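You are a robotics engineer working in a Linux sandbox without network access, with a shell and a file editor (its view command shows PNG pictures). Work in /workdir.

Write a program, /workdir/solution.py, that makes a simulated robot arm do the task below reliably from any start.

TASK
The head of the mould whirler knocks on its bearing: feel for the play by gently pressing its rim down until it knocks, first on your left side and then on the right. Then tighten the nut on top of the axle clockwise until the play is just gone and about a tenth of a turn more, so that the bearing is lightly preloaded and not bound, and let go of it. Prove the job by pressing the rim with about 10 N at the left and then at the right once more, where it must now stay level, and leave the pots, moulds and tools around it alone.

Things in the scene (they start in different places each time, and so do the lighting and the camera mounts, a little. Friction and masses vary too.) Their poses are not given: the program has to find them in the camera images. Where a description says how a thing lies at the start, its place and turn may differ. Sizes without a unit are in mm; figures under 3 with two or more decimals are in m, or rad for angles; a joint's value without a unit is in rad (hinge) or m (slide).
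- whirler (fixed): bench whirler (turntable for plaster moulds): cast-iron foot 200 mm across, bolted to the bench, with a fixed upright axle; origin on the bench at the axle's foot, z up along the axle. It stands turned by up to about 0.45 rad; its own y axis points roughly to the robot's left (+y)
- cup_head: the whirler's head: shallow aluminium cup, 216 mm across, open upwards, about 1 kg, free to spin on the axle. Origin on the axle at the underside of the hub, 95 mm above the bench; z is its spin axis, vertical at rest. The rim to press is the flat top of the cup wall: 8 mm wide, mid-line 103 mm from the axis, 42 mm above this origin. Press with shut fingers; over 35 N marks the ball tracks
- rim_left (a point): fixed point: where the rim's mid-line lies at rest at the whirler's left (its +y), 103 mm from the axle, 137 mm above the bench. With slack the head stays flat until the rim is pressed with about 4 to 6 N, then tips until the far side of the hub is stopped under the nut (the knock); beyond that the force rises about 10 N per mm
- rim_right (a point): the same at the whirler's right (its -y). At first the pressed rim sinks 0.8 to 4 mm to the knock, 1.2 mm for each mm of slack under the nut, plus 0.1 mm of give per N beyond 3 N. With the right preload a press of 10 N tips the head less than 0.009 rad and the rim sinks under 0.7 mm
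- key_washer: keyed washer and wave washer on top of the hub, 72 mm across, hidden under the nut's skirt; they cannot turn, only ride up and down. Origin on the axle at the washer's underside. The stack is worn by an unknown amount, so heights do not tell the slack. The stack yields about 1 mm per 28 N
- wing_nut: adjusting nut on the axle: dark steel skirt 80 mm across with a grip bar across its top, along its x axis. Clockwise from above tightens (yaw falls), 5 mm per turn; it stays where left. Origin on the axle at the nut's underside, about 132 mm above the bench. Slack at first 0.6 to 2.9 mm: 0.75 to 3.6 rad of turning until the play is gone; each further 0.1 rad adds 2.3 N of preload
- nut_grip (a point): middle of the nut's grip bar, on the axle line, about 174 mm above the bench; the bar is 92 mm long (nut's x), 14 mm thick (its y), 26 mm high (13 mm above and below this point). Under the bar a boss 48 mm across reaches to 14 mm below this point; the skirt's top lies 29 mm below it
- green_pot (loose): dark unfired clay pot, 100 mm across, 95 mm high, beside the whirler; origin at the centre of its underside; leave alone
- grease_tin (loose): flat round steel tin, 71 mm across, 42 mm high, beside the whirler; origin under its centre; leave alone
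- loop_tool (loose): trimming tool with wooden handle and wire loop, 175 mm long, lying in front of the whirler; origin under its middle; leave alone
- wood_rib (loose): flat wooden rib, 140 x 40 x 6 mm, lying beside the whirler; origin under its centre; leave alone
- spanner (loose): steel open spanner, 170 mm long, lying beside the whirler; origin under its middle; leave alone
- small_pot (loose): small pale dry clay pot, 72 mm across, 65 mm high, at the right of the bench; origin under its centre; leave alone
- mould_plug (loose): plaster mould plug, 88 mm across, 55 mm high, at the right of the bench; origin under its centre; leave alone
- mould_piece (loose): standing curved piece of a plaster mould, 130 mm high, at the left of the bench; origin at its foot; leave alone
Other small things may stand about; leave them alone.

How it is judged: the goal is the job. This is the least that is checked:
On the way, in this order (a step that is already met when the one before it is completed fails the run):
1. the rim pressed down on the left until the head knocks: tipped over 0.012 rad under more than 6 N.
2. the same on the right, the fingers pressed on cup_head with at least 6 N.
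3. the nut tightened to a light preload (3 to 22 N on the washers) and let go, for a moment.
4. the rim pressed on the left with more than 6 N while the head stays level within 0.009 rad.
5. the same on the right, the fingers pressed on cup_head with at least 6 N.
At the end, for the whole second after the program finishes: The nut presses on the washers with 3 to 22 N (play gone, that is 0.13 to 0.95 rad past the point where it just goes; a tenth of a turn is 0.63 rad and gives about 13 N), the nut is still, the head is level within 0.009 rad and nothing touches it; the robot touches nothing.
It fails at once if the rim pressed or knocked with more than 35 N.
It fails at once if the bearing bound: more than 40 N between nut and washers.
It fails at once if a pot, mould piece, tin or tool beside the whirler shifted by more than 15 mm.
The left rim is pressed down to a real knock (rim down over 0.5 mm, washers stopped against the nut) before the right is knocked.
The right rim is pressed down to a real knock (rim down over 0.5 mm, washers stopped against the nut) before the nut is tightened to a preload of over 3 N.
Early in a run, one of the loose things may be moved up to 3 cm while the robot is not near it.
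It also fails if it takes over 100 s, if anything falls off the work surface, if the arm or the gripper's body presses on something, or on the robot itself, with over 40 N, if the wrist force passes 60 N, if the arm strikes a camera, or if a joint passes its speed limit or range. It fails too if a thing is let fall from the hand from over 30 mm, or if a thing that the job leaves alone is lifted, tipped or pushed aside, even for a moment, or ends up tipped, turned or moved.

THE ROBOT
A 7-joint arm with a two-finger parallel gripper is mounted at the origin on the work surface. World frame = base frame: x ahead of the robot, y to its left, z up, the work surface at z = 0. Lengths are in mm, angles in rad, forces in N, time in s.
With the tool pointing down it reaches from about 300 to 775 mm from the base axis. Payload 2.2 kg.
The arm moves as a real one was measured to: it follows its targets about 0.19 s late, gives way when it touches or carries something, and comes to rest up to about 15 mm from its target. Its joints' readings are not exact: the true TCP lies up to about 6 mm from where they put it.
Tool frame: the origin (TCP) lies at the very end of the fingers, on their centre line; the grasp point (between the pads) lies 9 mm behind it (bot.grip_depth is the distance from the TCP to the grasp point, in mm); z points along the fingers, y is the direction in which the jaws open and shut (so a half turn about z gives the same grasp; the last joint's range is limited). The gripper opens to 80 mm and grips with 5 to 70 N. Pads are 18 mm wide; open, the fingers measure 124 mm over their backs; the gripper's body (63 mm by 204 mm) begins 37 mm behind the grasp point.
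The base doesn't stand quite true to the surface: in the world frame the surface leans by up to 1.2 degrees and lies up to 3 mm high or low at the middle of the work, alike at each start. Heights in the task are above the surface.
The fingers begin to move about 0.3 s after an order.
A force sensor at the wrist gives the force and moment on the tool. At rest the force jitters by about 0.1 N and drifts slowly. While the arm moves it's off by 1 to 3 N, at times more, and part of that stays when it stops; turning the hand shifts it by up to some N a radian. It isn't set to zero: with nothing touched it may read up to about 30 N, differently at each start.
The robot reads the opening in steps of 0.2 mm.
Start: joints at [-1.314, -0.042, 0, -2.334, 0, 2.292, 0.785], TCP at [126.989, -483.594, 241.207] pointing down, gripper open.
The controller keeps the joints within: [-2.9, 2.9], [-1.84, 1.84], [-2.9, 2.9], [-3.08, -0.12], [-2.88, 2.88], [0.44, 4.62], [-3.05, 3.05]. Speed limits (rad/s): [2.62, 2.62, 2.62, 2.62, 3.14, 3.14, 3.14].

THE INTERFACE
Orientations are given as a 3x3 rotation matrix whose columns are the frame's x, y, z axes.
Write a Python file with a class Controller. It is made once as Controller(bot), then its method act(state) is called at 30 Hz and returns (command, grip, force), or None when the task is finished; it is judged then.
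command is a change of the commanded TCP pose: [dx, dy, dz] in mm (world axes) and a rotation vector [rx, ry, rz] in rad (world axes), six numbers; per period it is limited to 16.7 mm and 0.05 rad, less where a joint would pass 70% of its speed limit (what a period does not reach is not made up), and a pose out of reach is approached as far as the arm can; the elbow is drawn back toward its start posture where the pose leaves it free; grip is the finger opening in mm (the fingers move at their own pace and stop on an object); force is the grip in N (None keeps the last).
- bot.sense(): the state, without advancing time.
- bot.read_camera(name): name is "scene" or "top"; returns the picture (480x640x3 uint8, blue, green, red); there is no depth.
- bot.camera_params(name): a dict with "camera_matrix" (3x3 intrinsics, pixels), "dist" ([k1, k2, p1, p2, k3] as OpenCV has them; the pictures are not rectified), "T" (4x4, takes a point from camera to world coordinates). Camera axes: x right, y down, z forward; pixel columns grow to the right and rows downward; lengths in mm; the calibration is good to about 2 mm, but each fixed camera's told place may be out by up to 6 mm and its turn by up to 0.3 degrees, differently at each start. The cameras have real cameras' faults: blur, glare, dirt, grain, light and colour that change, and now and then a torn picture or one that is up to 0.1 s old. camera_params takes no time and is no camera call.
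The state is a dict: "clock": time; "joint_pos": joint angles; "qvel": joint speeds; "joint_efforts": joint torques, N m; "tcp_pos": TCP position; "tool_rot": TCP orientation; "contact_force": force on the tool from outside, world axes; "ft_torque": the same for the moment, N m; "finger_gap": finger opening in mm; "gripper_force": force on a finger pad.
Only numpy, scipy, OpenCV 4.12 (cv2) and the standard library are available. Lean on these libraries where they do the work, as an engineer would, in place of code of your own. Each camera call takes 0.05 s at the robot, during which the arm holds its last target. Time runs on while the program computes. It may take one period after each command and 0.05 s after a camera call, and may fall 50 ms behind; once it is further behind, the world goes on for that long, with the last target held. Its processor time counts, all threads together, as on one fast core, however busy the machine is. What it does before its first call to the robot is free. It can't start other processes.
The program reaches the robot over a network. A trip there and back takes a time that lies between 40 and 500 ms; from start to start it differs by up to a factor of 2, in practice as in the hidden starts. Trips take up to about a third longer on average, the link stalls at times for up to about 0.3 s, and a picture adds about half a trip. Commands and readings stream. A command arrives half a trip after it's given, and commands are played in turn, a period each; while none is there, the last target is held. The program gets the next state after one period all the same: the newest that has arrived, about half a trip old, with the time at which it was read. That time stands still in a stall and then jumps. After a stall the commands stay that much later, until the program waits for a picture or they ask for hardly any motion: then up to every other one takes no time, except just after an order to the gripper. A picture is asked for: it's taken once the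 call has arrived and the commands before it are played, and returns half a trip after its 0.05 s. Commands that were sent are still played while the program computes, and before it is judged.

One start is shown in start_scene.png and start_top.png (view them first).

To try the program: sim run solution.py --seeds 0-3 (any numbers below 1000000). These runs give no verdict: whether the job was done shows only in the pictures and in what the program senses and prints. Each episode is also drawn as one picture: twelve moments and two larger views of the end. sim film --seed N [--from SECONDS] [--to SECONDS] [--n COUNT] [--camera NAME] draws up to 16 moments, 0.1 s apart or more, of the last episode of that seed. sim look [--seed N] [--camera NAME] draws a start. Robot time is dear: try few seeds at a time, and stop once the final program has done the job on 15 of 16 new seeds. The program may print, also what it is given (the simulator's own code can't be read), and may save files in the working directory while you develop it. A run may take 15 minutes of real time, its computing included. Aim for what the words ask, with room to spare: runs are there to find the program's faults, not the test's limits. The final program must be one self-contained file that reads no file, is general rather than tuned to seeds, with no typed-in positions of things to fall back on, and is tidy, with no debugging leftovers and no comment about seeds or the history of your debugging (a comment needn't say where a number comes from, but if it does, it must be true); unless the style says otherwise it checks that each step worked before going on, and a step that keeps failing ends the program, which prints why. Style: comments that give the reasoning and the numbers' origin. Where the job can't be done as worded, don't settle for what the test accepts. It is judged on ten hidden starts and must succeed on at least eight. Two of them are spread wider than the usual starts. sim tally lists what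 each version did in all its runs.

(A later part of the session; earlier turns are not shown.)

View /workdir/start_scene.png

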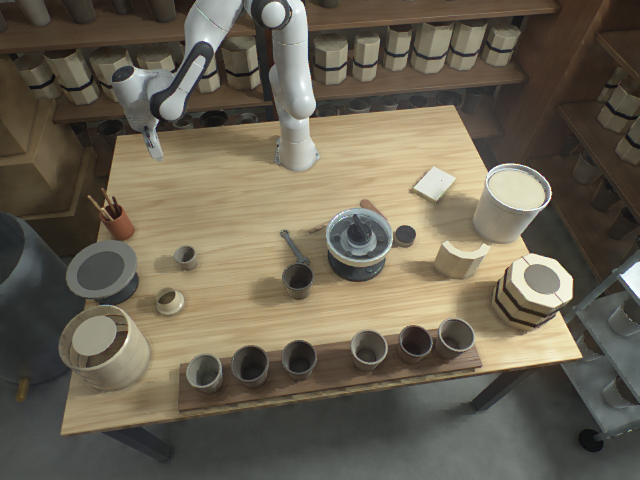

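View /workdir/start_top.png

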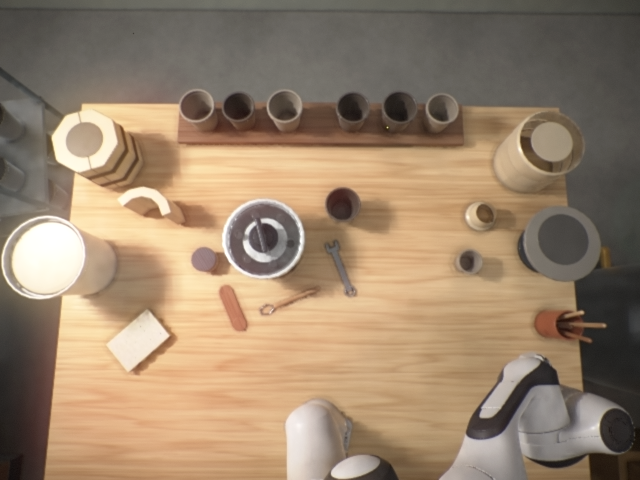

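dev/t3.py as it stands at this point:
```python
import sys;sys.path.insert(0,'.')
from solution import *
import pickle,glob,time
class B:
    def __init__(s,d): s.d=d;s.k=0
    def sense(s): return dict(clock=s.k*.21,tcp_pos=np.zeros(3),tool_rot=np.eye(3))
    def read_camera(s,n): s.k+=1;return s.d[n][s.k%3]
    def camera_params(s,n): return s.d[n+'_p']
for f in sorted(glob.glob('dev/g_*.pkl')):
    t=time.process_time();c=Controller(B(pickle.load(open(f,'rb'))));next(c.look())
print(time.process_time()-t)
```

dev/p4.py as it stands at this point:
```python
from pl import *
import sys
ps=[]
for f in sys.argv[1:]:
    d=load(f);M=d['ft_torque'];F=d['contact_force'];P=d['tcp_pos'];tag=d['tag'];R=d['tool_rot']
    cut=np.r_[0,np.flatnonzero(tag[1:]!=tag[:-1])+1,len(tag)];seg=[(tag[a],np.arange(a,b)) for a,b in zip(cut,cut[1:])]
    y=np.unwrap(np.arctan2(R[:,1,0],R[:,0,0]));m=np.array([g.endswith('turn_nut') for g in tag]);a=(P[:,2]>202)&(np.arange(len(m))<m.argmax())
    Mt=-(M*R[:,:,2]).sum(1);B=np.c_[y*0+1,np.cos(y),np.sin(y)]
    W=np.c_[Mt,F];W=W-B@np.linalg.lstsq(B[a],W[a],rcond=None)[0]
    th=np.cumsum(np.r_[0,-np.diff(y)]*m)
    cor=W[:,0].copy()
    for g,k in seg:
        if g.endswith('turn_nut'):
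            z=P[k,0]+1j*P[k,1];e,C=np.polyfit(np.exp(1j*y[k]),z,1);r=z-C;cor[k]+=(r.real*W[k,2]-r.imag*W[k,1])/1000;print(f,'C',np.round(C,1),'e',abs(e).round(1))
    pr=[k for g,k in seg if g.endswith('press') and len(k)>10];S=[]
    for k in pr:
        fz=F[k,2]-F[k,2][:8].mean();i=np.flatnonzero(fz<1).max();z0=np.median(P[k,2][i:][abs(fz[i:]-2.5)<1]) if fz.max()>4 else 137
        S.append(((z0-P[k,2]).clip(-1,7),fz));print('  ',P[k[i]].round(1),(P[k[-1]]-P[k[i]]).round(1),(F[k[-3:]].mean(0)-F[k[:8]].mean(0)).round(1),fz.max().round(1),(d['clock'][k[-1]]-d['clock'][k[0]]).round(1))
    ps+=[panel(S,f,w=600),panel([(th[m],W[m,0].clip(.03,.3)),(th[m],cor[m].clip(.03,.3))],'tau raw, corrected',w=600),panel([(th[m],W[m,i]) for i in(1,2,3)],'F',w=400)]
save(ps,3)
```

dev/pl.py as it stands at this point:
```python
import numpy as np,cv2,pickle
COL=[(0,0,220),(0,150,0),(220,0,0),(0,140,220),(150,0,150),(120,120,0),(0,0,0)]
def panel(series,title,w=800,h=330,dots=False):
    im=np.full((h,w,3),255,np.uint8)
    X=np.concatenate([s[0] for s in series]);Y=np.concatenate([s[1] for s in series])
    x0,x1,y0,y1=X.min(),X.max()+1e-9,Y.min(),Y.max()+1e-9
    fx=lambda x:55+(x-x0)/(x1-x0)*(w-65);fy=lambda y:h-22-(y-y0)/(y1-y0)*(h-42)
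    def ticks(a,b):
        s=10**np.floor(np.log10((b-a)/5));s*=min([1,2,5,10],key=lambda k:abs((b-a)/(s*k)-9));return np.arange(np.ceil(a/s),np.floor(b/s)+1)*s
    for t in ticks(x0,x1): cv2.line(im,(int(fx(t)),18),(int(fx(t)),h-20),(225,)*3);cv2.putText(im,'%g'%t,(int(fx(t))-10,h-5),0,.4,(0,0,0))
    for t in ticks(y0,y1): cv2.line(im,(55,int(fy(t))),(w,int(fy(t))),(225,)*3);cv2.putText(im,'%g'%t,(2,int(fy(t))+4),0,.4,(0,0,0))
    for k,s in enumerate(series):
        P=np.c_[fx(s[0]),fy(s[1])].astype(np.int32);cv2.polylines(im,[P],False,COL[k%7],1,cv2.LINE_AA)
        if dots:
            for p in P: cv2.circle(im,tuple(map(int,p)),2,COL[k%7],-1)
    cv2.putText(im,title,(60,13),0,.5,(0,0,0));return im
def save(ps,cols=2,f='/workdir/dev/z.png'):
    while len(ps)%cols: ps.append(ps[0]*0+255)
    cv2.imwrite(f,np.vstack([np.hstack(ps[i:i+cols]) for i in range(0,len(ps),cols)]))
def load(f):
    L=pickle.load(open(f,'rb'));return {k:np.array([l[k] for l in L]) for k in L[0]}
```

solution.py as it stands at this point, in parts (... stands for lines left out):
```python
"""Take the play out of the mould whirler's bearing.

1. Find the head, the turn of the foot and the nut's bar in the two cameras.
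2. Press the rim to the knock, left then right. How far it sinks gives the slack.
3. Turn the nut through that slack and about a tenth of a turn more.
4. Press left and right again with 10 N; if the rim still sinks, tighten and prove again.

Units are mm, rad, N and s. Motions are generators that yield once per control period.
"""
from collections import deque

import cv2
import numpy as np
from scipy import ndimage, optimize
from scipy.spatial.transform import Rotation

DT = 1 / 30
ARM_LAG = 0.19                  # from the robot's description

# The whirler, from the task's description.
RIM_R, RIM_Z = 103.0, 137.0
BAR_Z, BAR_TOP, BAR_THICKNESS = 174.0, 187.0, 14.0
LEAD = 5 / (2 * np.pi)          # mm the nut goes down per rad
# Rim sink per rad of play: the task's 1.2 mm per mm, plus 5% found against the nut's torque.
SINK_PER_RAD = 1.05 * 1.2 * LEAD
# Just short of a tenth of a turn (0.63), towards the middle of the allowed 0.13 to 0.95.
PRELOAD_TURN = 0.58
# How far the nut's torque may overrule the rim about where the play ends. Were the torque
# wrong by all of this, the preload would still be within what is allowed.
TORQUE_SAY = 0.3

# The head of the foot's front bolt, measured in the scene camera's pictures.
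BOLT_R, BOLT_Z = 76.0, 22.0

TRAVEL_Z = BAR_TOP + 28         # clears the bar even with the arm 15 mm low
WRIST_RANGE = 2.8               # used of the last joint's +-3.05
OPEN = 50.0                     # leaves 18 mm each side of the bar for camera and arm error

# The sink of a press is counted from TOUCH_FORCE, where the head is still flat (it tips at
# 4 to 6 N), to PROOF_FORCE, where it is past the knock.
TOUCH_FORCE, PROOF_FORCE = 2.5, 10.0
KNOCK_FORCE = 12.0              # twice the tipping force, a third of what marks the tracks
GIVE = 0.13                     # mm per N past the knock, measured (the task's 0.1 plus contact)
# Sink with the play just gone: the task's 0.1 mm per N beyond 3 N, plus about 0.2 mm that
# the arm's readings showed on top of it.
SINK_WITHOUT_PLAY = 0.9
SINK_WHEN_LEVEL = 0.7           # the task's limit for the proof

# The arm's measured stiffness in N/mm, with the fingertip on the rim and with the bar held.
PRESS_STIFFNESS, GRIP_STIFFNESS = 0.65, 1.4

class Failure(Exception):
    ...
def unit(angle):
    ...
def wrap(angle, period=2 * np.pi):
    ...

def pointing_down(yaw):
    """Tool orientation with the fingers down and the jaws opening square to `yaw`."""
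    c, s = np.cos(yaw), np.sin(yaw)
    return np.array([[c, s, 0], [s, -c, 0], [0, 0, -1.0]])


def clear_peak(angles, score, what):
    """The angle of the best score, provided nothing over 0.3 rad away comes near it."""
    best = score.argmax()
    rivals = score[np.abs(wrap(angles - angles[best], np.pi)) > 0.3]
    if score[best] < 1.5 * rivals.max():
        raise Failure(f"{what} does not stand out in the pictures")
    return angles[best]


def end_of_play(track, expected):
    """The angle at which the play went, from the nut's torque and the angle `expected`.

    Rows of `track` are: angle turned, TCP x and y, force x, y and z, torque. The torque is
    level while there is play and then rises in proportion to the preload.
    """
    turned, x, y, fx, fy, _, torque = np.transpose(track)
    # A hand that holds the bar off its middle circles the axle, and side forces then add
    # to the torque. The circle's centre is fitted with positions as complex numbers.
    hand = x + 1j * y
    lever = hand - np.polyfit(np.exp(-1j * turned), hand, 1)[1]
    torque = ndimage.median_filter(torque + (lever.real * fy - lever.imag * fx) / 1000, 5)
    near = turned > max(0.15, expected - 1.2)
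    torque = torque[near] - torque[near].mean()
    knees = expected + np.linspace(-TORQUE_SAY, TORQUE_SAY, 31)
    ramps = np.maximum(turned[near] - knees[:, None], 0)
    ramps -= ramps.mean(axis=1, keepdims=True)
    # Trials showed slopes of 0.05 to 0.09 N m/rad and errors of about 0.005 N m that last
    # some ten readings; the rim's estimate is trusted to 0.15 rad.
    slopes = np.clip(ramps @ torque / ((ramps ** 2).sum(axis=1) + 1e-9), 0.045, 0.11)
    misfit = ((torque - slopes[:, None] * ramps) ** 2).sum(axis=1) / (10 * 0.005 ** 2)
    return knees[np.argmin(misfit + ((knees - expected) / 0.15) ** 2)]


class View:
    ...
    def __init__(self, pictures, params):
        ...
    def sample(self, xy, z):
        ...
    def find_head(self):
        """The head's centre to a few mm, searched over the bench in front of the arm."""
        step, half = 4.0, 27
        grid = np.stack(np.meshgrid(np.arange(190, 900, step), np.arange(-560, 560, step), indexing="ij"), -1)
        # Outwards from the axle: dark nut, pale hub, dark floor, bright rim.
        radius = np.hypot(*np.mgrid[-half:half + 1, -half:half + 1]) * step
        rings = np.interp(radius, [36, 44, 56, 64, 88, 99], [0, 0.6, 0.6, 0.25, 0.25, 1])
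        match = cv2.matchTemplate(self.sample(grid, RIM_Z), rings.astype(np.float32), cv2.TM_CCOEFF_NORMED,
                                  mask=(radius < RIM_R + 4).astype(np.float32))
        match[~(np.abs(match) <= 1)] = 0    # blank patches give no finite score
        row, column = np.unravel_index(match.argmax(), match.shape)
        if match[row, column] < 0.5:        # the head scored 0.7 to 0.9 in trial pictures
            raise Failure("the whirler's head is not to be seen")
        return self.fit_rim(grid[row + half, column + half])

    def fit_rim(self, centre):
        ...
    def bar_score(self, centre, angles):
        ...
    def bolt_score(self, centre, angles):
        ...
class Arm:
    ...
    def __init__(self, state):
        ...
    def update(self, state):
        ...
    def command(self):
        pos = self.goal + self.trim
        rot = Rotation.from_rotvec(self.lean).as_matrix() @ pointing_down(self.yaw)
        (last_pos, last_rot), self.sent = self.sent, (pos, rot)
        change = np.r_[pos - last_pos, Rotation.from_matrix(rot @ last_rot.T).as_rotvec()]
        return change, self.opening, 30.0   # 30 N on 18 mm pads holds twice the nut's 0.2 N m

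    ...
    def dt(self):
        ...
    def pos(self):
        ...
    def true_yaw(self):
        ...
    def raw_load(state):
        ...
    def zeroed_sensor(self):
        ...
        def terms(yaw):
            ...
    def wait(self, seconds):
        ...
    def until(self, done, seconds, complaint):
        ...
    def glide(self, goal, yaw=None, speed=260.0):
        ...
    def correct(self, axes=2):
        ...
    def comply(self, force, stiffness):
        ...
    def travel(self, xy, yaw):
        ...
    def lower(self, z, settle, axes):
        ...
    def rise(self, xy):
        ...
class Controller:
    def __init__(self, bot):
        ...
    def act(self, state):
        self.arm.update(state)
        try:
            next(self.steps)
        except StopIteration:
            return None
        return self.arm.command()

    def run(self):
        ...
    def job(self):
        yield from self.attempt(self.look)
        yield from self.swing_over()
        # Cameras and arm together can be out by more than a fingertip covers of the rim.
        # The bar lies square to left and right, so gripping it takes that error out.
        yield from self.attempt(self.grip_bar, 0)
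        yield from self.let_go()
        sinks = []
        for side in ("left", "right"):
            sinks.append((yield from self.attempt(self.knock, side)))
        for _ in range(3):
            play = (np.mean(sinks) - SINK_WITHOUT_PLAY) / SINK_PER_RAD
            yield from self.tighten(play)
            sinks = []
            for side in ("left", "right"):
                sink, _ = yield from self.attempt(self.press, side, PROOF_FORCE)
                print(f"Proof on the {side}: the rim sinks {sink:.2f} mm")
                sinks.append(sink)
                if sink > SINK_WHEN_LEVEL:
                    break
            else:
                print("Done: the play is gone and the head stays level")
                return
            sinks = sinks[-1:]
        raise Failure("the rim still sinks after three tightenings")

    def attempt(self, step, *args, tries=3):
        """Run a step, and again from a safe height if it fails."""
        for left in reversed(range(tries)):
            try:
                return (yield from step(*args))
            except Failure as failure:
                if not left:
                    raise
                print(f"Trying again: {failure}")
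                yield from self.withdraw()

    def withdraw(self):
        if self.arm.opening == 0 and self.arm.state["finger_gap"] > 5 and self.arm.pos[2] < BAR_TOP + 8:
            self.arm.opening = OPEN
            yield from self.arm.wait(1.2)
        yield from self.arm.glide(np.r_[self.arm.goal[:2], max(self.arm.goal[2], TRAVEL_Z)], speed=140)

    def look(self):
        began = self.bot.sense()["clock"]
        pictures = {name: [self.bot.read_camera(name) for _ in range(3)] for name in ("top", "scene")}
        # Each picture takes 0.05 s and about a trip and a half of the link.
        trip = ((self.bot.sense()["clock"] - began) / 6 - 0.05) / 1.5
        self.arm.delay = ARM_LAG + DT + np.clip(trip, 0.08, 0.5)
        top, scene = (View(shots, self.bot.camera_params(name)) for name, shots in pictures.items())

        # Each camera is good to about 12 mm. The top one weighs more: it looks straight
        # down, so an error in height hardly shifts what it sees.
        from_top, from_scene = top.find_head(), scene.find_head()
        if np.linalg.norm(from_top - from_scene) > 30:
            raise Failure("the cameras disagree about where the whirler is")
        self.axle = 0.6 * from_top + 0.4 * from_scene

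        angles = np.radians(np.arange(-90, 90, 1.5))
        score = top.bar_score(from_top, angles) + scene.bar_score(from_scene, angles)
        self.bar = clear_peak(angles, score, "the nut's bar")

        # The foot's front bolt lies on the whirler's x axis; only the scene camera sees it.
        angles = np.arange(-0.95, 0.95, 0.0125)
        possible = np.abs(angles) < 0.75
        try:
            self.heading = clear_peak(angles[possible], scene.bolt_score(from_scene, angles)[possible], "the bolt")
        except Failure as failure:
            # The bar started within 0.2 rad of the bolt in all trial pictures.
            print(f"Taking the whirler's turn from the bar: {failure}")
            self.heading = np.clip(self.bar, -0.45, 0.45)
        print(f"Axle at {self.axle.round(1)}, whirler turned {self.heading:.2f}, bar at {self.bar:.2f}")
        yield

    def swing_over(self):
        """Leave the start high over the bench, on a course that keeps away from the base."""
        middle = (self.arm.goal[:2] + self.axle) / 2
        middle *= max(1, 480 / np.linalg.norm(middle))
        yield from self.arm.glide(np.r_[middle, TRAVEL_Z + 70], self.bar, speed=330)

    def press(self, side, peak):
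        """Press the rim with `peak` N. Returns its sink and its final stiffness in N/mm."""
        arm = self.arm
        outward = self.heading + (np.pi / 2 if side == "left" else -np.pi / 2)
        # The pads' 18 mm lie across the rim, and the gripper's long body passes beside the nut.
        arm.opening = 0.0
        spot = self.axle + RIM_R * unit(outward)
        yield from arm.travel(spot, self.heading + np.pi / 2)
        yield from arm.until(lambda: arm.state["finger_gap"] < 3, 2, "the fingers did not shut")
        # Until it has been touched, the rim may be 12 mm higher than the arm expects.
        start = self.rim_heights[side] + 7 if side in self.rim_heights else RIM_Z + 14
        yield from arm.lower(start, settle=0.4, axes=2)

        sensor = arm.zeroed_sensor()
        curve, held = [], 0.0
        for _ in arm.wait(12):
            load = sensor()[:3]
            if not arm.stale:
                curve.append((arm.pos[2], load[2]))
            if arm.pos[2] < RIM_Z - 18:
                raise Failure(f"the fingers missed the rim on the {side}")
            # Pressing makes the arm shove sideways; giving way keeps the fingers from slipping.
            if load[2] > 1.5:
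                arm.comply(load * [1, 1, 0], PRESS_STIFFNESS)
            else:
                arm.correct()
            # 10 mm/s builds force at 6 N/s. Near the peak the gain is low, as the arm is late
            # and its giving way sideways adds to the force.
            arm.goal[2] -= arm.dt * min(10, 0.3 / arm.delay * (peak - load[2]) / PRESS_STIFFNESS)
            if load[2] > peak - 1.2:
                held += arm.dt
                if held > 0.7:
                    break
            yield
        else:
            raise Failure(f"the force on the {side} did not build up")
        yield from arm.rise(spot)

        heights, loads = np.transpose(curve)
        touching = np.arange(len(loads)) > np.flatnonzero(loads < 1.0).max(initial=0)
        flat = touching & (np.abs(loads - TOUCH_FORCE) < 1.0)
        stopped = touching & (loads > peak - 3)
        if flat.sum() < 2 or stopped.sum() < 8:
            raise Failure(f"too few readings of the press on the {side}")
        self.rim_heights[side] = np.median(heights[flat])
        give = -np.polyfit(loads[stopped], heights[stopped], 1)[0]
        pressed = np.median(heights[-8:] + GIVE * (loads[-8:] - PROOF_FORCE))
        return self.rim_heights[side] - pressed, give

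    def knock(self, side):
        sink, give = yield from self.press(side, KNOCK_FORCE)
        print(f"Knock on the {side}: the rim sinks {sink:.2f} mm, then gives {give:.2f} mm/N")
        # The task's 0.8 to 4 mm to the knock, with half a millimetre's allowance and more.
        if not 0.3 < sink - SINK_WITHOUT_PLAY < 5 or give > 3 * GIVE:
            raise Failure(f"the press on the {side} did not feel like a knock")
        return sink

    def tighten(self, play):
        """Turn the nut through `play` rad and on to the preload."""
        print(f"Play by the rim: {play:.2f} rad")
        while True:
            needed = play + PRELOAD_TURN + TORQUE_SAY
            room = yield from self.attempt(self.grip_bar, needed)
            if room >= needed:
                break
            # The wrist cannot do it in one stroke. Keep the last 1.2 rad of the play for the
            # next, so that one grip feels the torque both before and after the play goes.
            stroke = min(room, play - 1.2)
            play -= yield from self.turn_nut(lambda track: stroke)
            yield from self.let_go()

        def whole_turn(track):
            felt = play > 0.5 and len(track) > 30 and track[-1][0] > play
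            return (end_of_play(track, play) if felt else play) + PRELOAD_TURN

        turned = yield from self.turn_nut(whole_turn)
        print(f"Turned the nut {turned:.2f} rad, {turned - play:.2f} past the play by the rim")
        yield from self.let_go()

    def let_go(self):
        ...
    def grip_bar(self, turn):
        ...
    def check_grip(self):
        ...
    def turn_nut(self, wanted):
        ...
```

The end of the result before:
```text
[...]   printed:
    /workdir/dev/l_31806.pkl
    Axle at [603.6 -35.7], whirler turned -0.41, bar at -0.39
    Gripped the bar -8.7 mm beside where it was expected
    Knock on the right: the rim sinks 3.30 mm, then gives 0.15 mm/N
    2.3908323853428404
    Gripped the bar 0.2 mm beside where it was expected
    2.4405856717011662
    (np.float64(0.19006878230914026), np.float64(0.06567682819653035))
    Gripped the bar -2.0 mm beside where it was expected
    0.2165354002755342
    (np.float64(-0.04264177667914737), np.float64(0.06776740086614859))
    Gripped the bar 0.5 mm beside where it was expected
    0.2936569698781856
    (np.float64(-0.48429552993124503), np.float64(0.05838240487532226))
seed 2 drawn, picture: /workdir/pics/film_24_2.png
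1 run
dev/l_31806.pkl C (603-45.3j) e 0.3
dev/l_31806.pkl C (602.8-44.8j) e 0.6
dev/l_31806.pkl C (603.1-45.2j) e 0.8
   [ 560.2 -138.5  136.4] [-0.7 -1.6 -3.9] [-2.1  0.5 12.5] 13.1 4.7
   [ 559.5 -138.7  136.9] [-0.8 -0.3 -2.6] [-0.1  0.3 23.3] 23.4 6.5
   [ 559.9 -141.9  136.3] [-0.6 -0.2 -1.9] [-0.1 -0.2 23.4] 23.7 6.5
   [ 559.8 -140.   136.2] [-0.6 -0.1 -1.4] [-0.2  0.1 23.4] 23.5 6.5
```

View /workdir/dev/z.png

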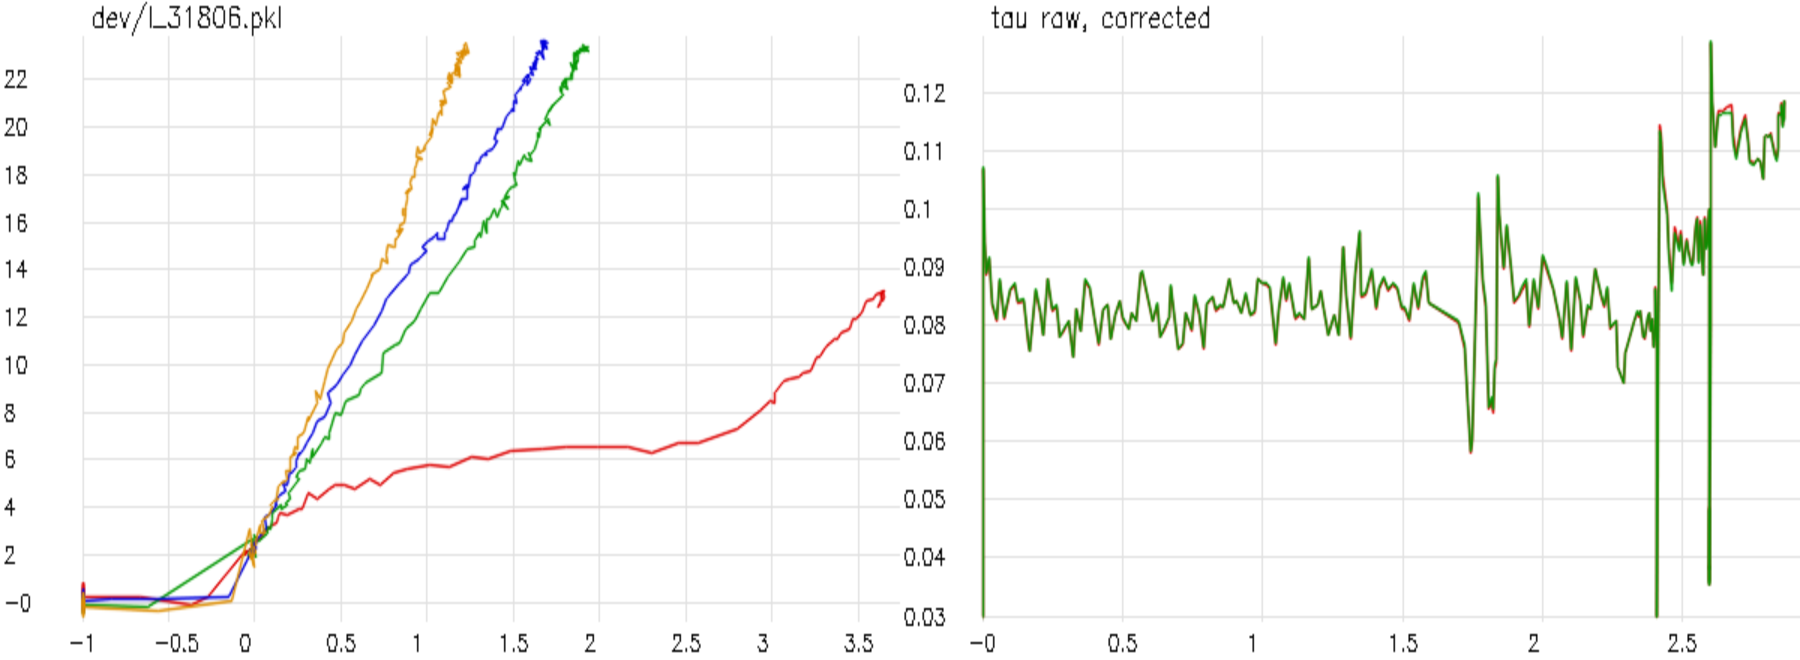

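```bash
cd /workdir; python3 - <<'E'
s=open('solution.py').read()
def R(a,b):
    global s
    assert s.count(a)==1,a
    s=s.replace(a,b)
def between(a,b,new):
    global s
    i=s.index(a);j=s.index(b,i) if b else len(s);s=s[:i]+new+s[j:]
between('1. Find the head','Units are','''1. Find the head, the turn of the foot and the nut's bar in the two cameras.
2. Grip the bar without turning it, to learn by touch where the axle really is.
3. Press the rim to the knock, left then right. How far it sinks gives the play.
4. Turn the nut through that play and about a tenth of a turn more, with the rise of its
   torque as a second opinion on where the play ends.
5. Press left and right again with 10 N; if the rim still sinks, tighten and prove again.

''')
between("def clear_peak","def end_of_play",'''def clear_peak(angles, score):
    """The angle of the best score, or None if one over 0.3 rad away comes near it.

    In trial pictures the true peak was always over four times its nearest rival.
    """
    best = score.argmax()
    rivals = score[np.abs(wrap(angles - angles[best], np.pi)) > 0.3]
    return angles[best] if score[best] > 2 * rivals.max() else None


''')
R('''        """The head's centre to a few mm, searched over the bench in front of the arm."""''','''        """The head's centre, searched over the bench in front of the arm, or None."""''')
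R('''            raise Failure("the whirler's head is not to be seen")
''','''            return None
''')
between("        top, scene = (View","    def swing_over",'''        views = {name: View(shots, self.bot.camera_params(name)) for name, shots in pictures.items()}
        centres = {name: centre for name, view in views.items() if (centre := view.find_head()) is not None}
        if not centres:
            raise Failure("the whirler's head is not to be seen")
        # Each camera is good to about 12 mm, so one will do. The top one weighs more: it
        # looks straight down, where an error in height hardly shifts what it sees.
        if np.ptp(list(centres.values()), axis=0).max() > 35:
            raise Failure("the cameras disagree about where the whirler is")
        self.axle = np.average(list(centres.values()), axis=0, weights=[3 if n == "top" else 2 for n in centres])

        angles = np.radians(np.arange(-90, 90, 1.5))
        self.bar = clear_peak(angles, sum(views[name].bar_score(c, angles) for name, c in centres.items()))
        if self.bar is None:
            raise Failure("the nut's bar does not stand out in the pictures")

        # The foot's front bolt lies on the whirler's x axis; only the scene camera sees it.
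        self.heading = None
        if "scene" in centres:
            angles = np.arange(-0.95, 0.95, 0.0125)
            possible = np.abs(angles) < 0.75
            score = views["scene"].bolt_score(centres["scene"], angles)
            self.heading = clear_peak(angles[possible], score[possible])
        if self.heading is None:
            # The bar started within 0.2 rad of the bolt in the trial pictures.
            print("The foot's bolt is not to be seen: taking the whirler's turn from the bar")
            self.heading = np.clip(self.bar, -0.5, 0.5)
        print(f"Axle at {self.axle.round(1)}, whirler turned {self.heading:.2f}, bar at {self.bar:.2f}")
        yield

''')
between("        sinks = []\n        for side","    def attempt",'''        sinks = []
        for side in SIDES:
            sinks.append((yield from self.attempt(self.knock, side)))
        # A fingertip that slips makes a sink look too deep, and the proof can show only a nut
        # that is too loose, so if the two sides disagree the smaller sink counts for more.
        sink = min(np.mean(sinks), min(sinks) + 0.15)
        for _ in range(2):
            yield from self.tighten((sink - SINK_WITHOUT_PLAY) / SINK_PER_RAD)
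            sink = yield from self.prove()
            if sink < SINK_WHEN_LEVEL:
                print("Done: the play is gone and the head stays level")
                return
        raise Failure("the rim still sinks after a second tightening")

''')
R('''    def tighten(self''','''    def prove(self):
        """Press left and right with 10 N. Returns the last sink; stops at one that is too deep."""
        for side in SIDES:
            sink, _ = yield from self.attempt(self.press, side, PROOF_FORCE)
            print(f"Proof on the {side}: the rim sinks {sink:.2f} mm")
            if sink >= SINK_WHEN_LEVEL:
                break
        return sink

    def tighten(self''')
R('''RIM_R, RIM_Z = 103.0, 137.0
''','''RIM_R, RIM_Z = 103.0, 137.0
SIDES = {"left": np.pi / 2, "right": -np.pi / 2}    # bearings from the whirler's x axis
''')
R('''        outward = self.heading + (np.pi / 2 if side == "left" else -np.pi / 2)
''','')
R("unit(outward)","unit(self.heading + SIDES[side])")
R('''Returns its sink and its final stiffness in N/mm."""''','''Returns its sink at 10 N and its final give in mm/N."""''')
R("# The task's 0.8 to 4 mm to the knock, with half a millimetre's allowance and more.","# The task's 0.8 to 4 mm to the knock, widened for error; past a knock the rim is stiff.")
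R('''        return change, self.opening, 30.0   # 30 N on 18 mm pads holds twice the nut's 0.2 N m''','''        return change, self.opening, GRIP_FORCE''')
R('''OPEN = 50.0 ''','''GRIP_FORCE = 30.0               # across 18 mm pads it holds 0.5 N m; the nut needs under 0.2
OPEN = 50.0 ''')
R('''# Sink with the play just gone: the task's 0.1 mm per N beyond 3 N, plus about 0.2 mm that
# the arm's readings showed on top of it.''','''# Sink with the play just gone: the task's 0.1 mm per N beyond 3 N, plus about 0.2 mm that
# trial presses showed on top of it.''')
R('''    def withdraw(self):
''','''    def withdraw(self):
        """Go straight up to a safe height, first opening the fingers if they hold something."""
''')
R('''        print(f"Turned the nut {turned:.2f} rad, {turned - play:.2f} past the play by the rim")''','''        print(f"Turned the nut {turned:.2f} rad, taking the play as {turned - PRELOAD_TURN:.2f} rad")''')
open('solution.py','w').write(s)
E
python3 dev/t3.py | tail -4; rm dev/l_*; cat solution.py dev/hook.py > dev/e5.py; sim run dev/e5.py --seeds 20-25; python3 dev/p4.py dev/l_*
```

View /workdir/dev/z.png

```text
Axle at [547.9 -39.5], whirler turned -0.44, bar at -0.31
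Axle at [579.2 114.5], whirler turned -0.25, bar at -0.42
Axle at [645.5  68.8], whirler turned -0.18, bar at -0.18
0.4502407850000001
seed 20: ran (63.06 s, 0.23 s of it while the program computed)
  peaks (forces smoothed over 0.04 s; joint_speed as a share of its limit): {'wrist_N': 13.63, 'joint_speed': 0.38}
  printed:
    /workdir/dev/l_33902.pkl
    Axle at [ 598.3 -104.2], whirler turned 0.04, bar at 0.13
    Gripped the bar -2.6 mm beside where it was expected
    Knock on the left: the rim sinks 2.75 mm, then gives 0.14 mm/N
    Knock on the right: the rim sinks 2.93 mm, then gives 0.14 mm/N
    Play by the rim: 1.93 rad
    Gripped the bar -0.1 mm beside where it was expected
    Turned the nut 2.55 rad, taking the play as 1.97 rad
    Proof on the left: the rim sinks 0.30 mm
    Proof on the right: the rim sinks 0.55 mm
    Done: the play is gone and the head stays level
seed 21: ran (64.49 s, 0.18 s of it while the program computed)
  peaks (forces smoothed over 0.04 s; joint_speed as a share of its limit): {'wrist_N': 13.66, 'joint_speed': 0.4}
  printed:
    /workdir/dev/l_33829.pkl
    The foot's bolt is not to be seen: taking the whirler's turn from the bar
    Axle at [556.8 103.1], whirler turned -0.29, bar at -0.29
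    Gripped the bar -7.9 mm beside where it was expected
    Knock on the left: the rim sinks 4.36 mm, then gives 0.13 mm/N
    Knock on the right: the rim sinks 4.34 mm, then gives 0.13 mm/N
    Play by the rim: 3.44 rad
    Gripped the bar 0.1 mm beside where it was expected
    Turned the nut 3.75 rad, taking the play as 3.17 rad
    Proof on the left: the rim sinks 0.62 mm
    Proof on the right: the rim sinks 0.53 mm
    Done: the play is gone and the head stays level
seed 22: ran (67.97 s, 0.22 s of it while the program computed)
  peaks (forces smoothed over 0.04 s; joint_speed as a share of its limit): {'wrist_N': 13.65, 'joint_speed': 0.38}
  printed:
    /workdir/dev/l_31081.pkl
    Axle at [634.2  -7.6], whirler turned 0.12, bar at 0.26
    Gripped the bar -7.2 mm beside where it was expected
    Knock on the left: the rim sinks 3.78 mm, then gives 0.14 mm/N
    Knock on the right: the rim sinks 3.94 mm, then gives 0.13 mm/N
    Play by the rim: 2.95 rad
    Gripped the bar 0.0 mm beside where it was expected
    Turned the nut 3.22 rad, taking the play as 2.64 rad
    Proof on the left: the rim sinks 0.43 mm
    Proof on the right: the rim sinks 0.66 mm
    Done: the play is gone and the head stays level
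seed 23: ran (71.88 s, 0.27 s of it while the program computed)
  peaks (forces smoothed over 0.04 s; joint_speed as a share of its limit): {'wrist_N': 13.93, 'joint_speed': 0.4}
  printed:
    /workdir/dev/l_32947.pkl
    Axle at [621.6  95. ], whirler turned -0.36, bar at -0.34
    Gripped the bar -0.8 mm beside where it was expected
    Knock on the left: the rim sinks 4.43 mm, then gives 0.13 mm/N
    Knock on the right: the rim sinks 4.37 mm, then gives 0.13 mm/N
    Play by the rim: 3.49 rad
    Gripped the bar 0.1 mm beside where it was expected
    Turned the nut 3.96 rad, taking the play as 3.38 rad
    Proof on the left: the rim sinks 0.49 mm
    Proof on the right: the rim sinks 0.49 mm
    Done: the play is gone and the head stays level
seed 24: ran (65.3 s, 0.21 s of it while the program computed)
  peaks (forces smoothed over 0.04 s; joint_speed as a share of its limit): {'wrist_N': 14.58, 'joint_speed': 0.4}
  printed:
    /workdir/dev/l_32850.pkl
    Axle at [453.3  59.6], whirler turned 0.05, bar at 0.08
    Gripped the bar -8.7 mm beside where it was expected
    Knock on the left: the rim sinks 4.22 mm, then gives 0.12 mm/N
    Knock on the right: the rim sinks 4.14 mm, then gives 0.12 mm/N
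    Play by the rim: 3.27 rad
    Gripped the bar 0.1 mm beside where it was expected
    Turned the nut 3.73 rad, taking the play as 3.15 rad
    Proof on the left: the rim sinks 0.37 mm
    Proof on the right: the rim sinks 0.47 mm
    Done: the play is gone and the head stays level
seed 25: ran (69.17 s, 0.17 s of it while the program computed)
  peaks (forces smoothed over 0.04 s; joint_speed as a share of its limit): {'wrist_N': 14.36, 'joint_speed': 0.4}
  printed:
    /workdir/dev/l_31421.pkl
    Axle at [ 526.3 -125.7], whirler turned -0.11, bar at -0.13
    Gripped the bar -5.2 mm beside where it was expected
    Knock on the left: the rim sinks 3.98 mm, then gives 0.12 mm/N
    Knock on the right: the rim sinks 4.11 mm, then gives 0.13 mm/N
    Play by the rim: 3.14 rad
    Gripped the bar 0.1 mm beside where it was expected
    Turned the nut 3.74 rad, taking the play as 3.16 rad
    Proof on the left: the rim sinks 0.25 mm
    Proof on the right: the rim sinks 0.52 mm
    Done: the play is gone and the head stays level
seed 20 drawn, picture: /workdir/pics/film_30_20.png
seed 21 drawn, picture: /workdir/pics/film_30_21.png
seed 22 drawn, picture: /workdir/pics/film_30_22.png
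seed 23 drawn, picture: /workdir/pics/film_30_23.png
seed 24 drawn, picture: /workdir/pics/film_30_24.png
seed 25 drawn, picture: /workdir/pics/film_30_25.png
6 run
dev/l_31081.pkl C (642.1-13.1j) e 9.0
   [621.9  87.8 135.5] [-0.2  2.  -4.5] [-2.8 -0.1 13. ] 13.3 4.9
   [ 648.4 -116.8  135.8] [ 0.1 -1.9 -4.9] [-2.5  0.3 13.2] 13.3 5.2
   [624.   86.5 135.6] [ 0.1  0.3 -1.2] [-3.9 -0.7 12.6] 12.7 3.9
   [ 648.9 -116.2  135.6] [-0.1 -0.1 -0.8] [-0.3 -0.4  8.8] 9.2 3.2
dev/l_31421.pkl C (532.6-132j) e 10.1
   [537.  -28.4 136.8] [ 0.1  2.3 -5. ] [-3.   0.2 14.2] 14.5 4.9
   [ 513.8 -232.3  137.4] [-0.5 -1.9 -5. ] [-2.   0.6 13.5] 13.6 4.8
   [536.7 -28.9 136.6] [ 0.1  0.2 -0.9] [-3.8  0.5 12.6] 13.0 3.7
   [ 513.5 -232.3  137.2] [-0.1 -0.1 -0.5] [-1.2  0.5  8.9] 9.5 3.0
dev/l_32850.pkl C (461.1+51.3j) e 7.9
   [448.2 153.5 137.5] [-0.5  2.4 -4.9] [-2.1 -0.8 13.4] 13.7 4.6
   [458.4 -51.9 137.9] [-0.  -2.2 -5.2] [-3.3  0.1 13.8] 13.9 4.6
   [447.4 153.3 137.8] [-0.1  0.2 -1. ] [-2.6 -1.1 11.9] 12.4 3.2
   [458.2 -52.4 137.8] [-0.  -0.1 -0.8] [-1.8  0.3 10.2] 11.1 2.8
dev/l_32947.pkl C (627.5+91.7j) e 2.8
   [654.9 189.5 135.2] [ 0.7  2.1 -5.4] [-2.6 -0.6 13.6] 13.9 5.3
   [586.   -1.6 136.2] [-0.9 -2.1 -5.2] [-2.3  0.3 13. ] 13.4 4.9
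   [661.1 191.4 135.2] [-0.3 -0.  -1.2] [-1.6 -0.6 10.9] 11.2 3.6
   [585.1  -1.7 136. ] [-0.  -0.1 -0.7] [-2.7 -0.1 10.6] 11.7 3.1
dev/l_33829.pkl C (558.6+94.1j) e 1.5
   [583.2 194.2 135.7] [ 0.4  2.2 -5.1] [-2.3 -0.7 13.2] 13.3 5.1
   [526.1  -2.8 137.1] [-0.8 -2.2 -5.3] [-2.  -0.4 12.4] 13.5 4.6
   [583.1 194.1 135.7] [-0.1  0.1 -0.7] [-1.1 -0.4  9.2] 9.7 2.8
   [525.3  -2.9 137. ] [-0.  -0.2 -1. ] [-2.  -0.1 10.4] 11.4 2.9
dev/l_33902.pkl C (600.6-106.6j) e 3.7
   [595.5  -3.7 136. ] [ 0.1  1.6 -3.5] [-2.6 -0.2 12.3] 13.0 4.4
   [ 599.5 -209.1  136.2] [ 0.1 -1.4 -3.6] [-1.8  0.9 12.7] 13.1 4.8
   [595.8  -4.6 135.7] [ 0.1  0.1 -0.8] [-3.7  0.1 13. ] 13.3 3.5
   [ 602.3 -208.9  136.1] [-0.1 -0.  -0.5] [-0.3 -0.   9.2] 9.3 3.4
```

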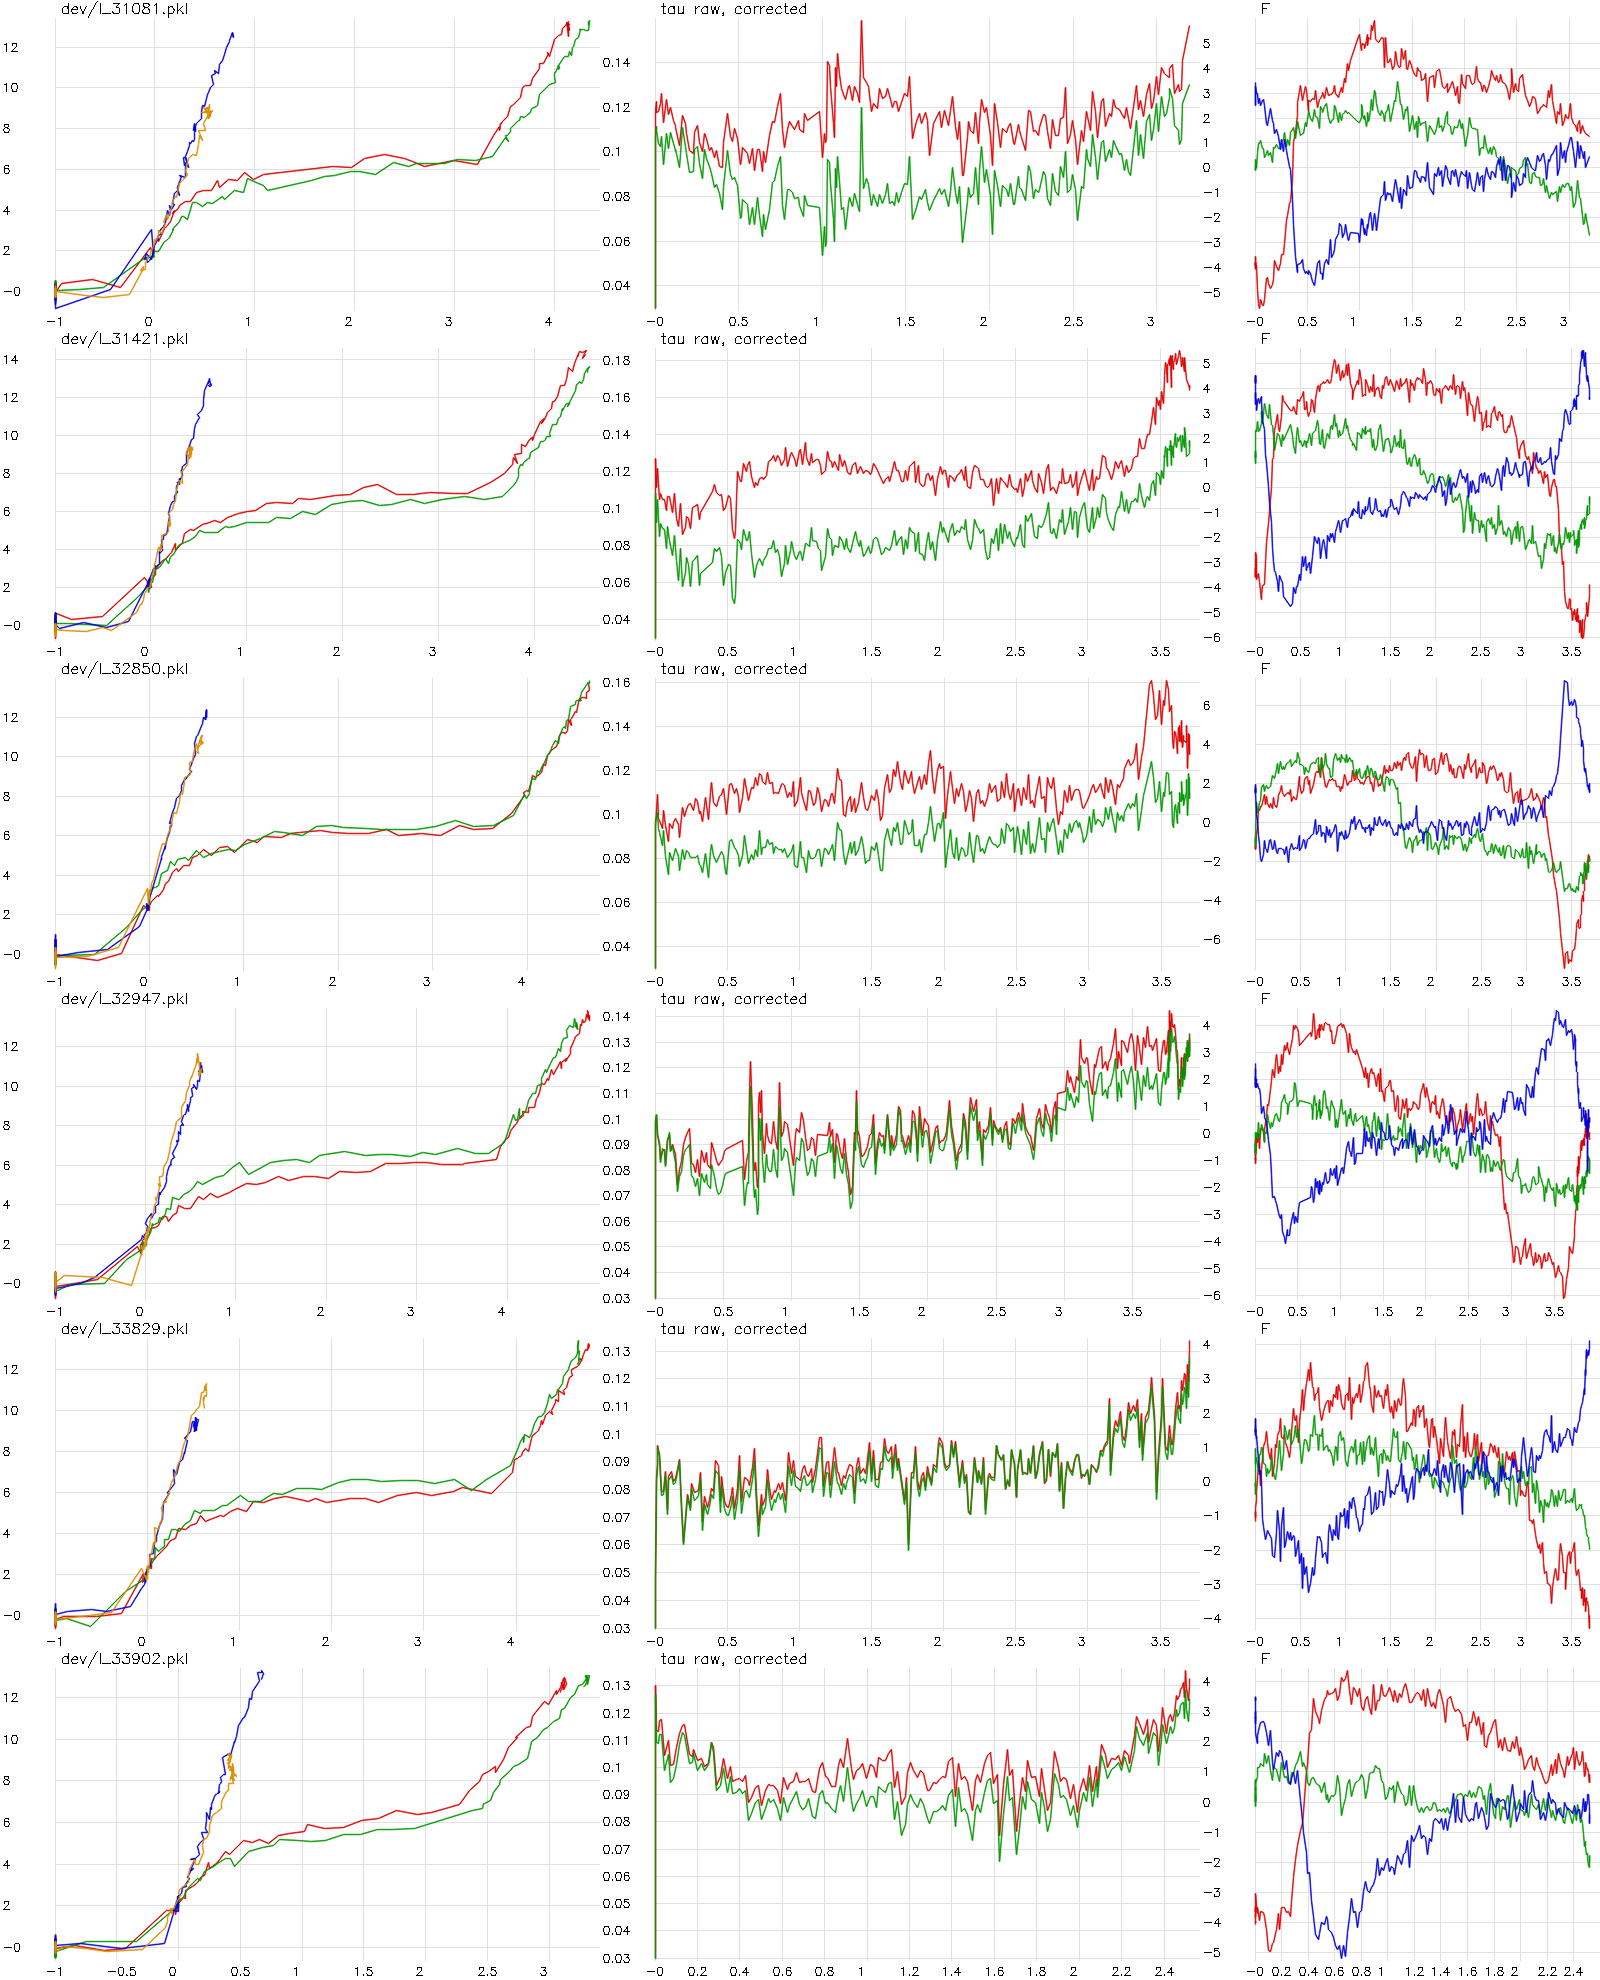

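```bash
cd /workdir; cat > dev/p5.py <<'E'
from pl import *
import sys
ps=[]
for f in sys.argv[1:]:
    d=load(f);F=d['contact_force'];tag=d['tag'];t=d['clock']
    cut=np.r_[0,np.flatnonzero(tag[1:]!=tag[:-1])+1,len(tag)];seg=[(tag[a],np.arange(a,b)) for a,b in zip(cut,cut[1:])]
    for k in [k for g,k in seg if g.endswith('press') and len(k)>10][2:]:
        k=np.arange(k[0],k[-1]+25);T=np.arange(len(k))/30;G=F[k]-F[k[:6]].mean(0);p=(d['p'][k]-d['p'][k[0]]).clip(-30,5)
        ps+=[panel([(T,G[:,0]),(T,G[:,1]),(T,G[:,2]),(T,p[:,0]/2),(T,p[:,2]/2),(T,t[k]-t[k[0]]-T)],f,w=520)]
save(ps,3)
E
python3 dev/p5.py dev/l_33902.pkl dev/l_31421.pkl dev/l_32850.pkl
```

View /workdir/dev/z.png

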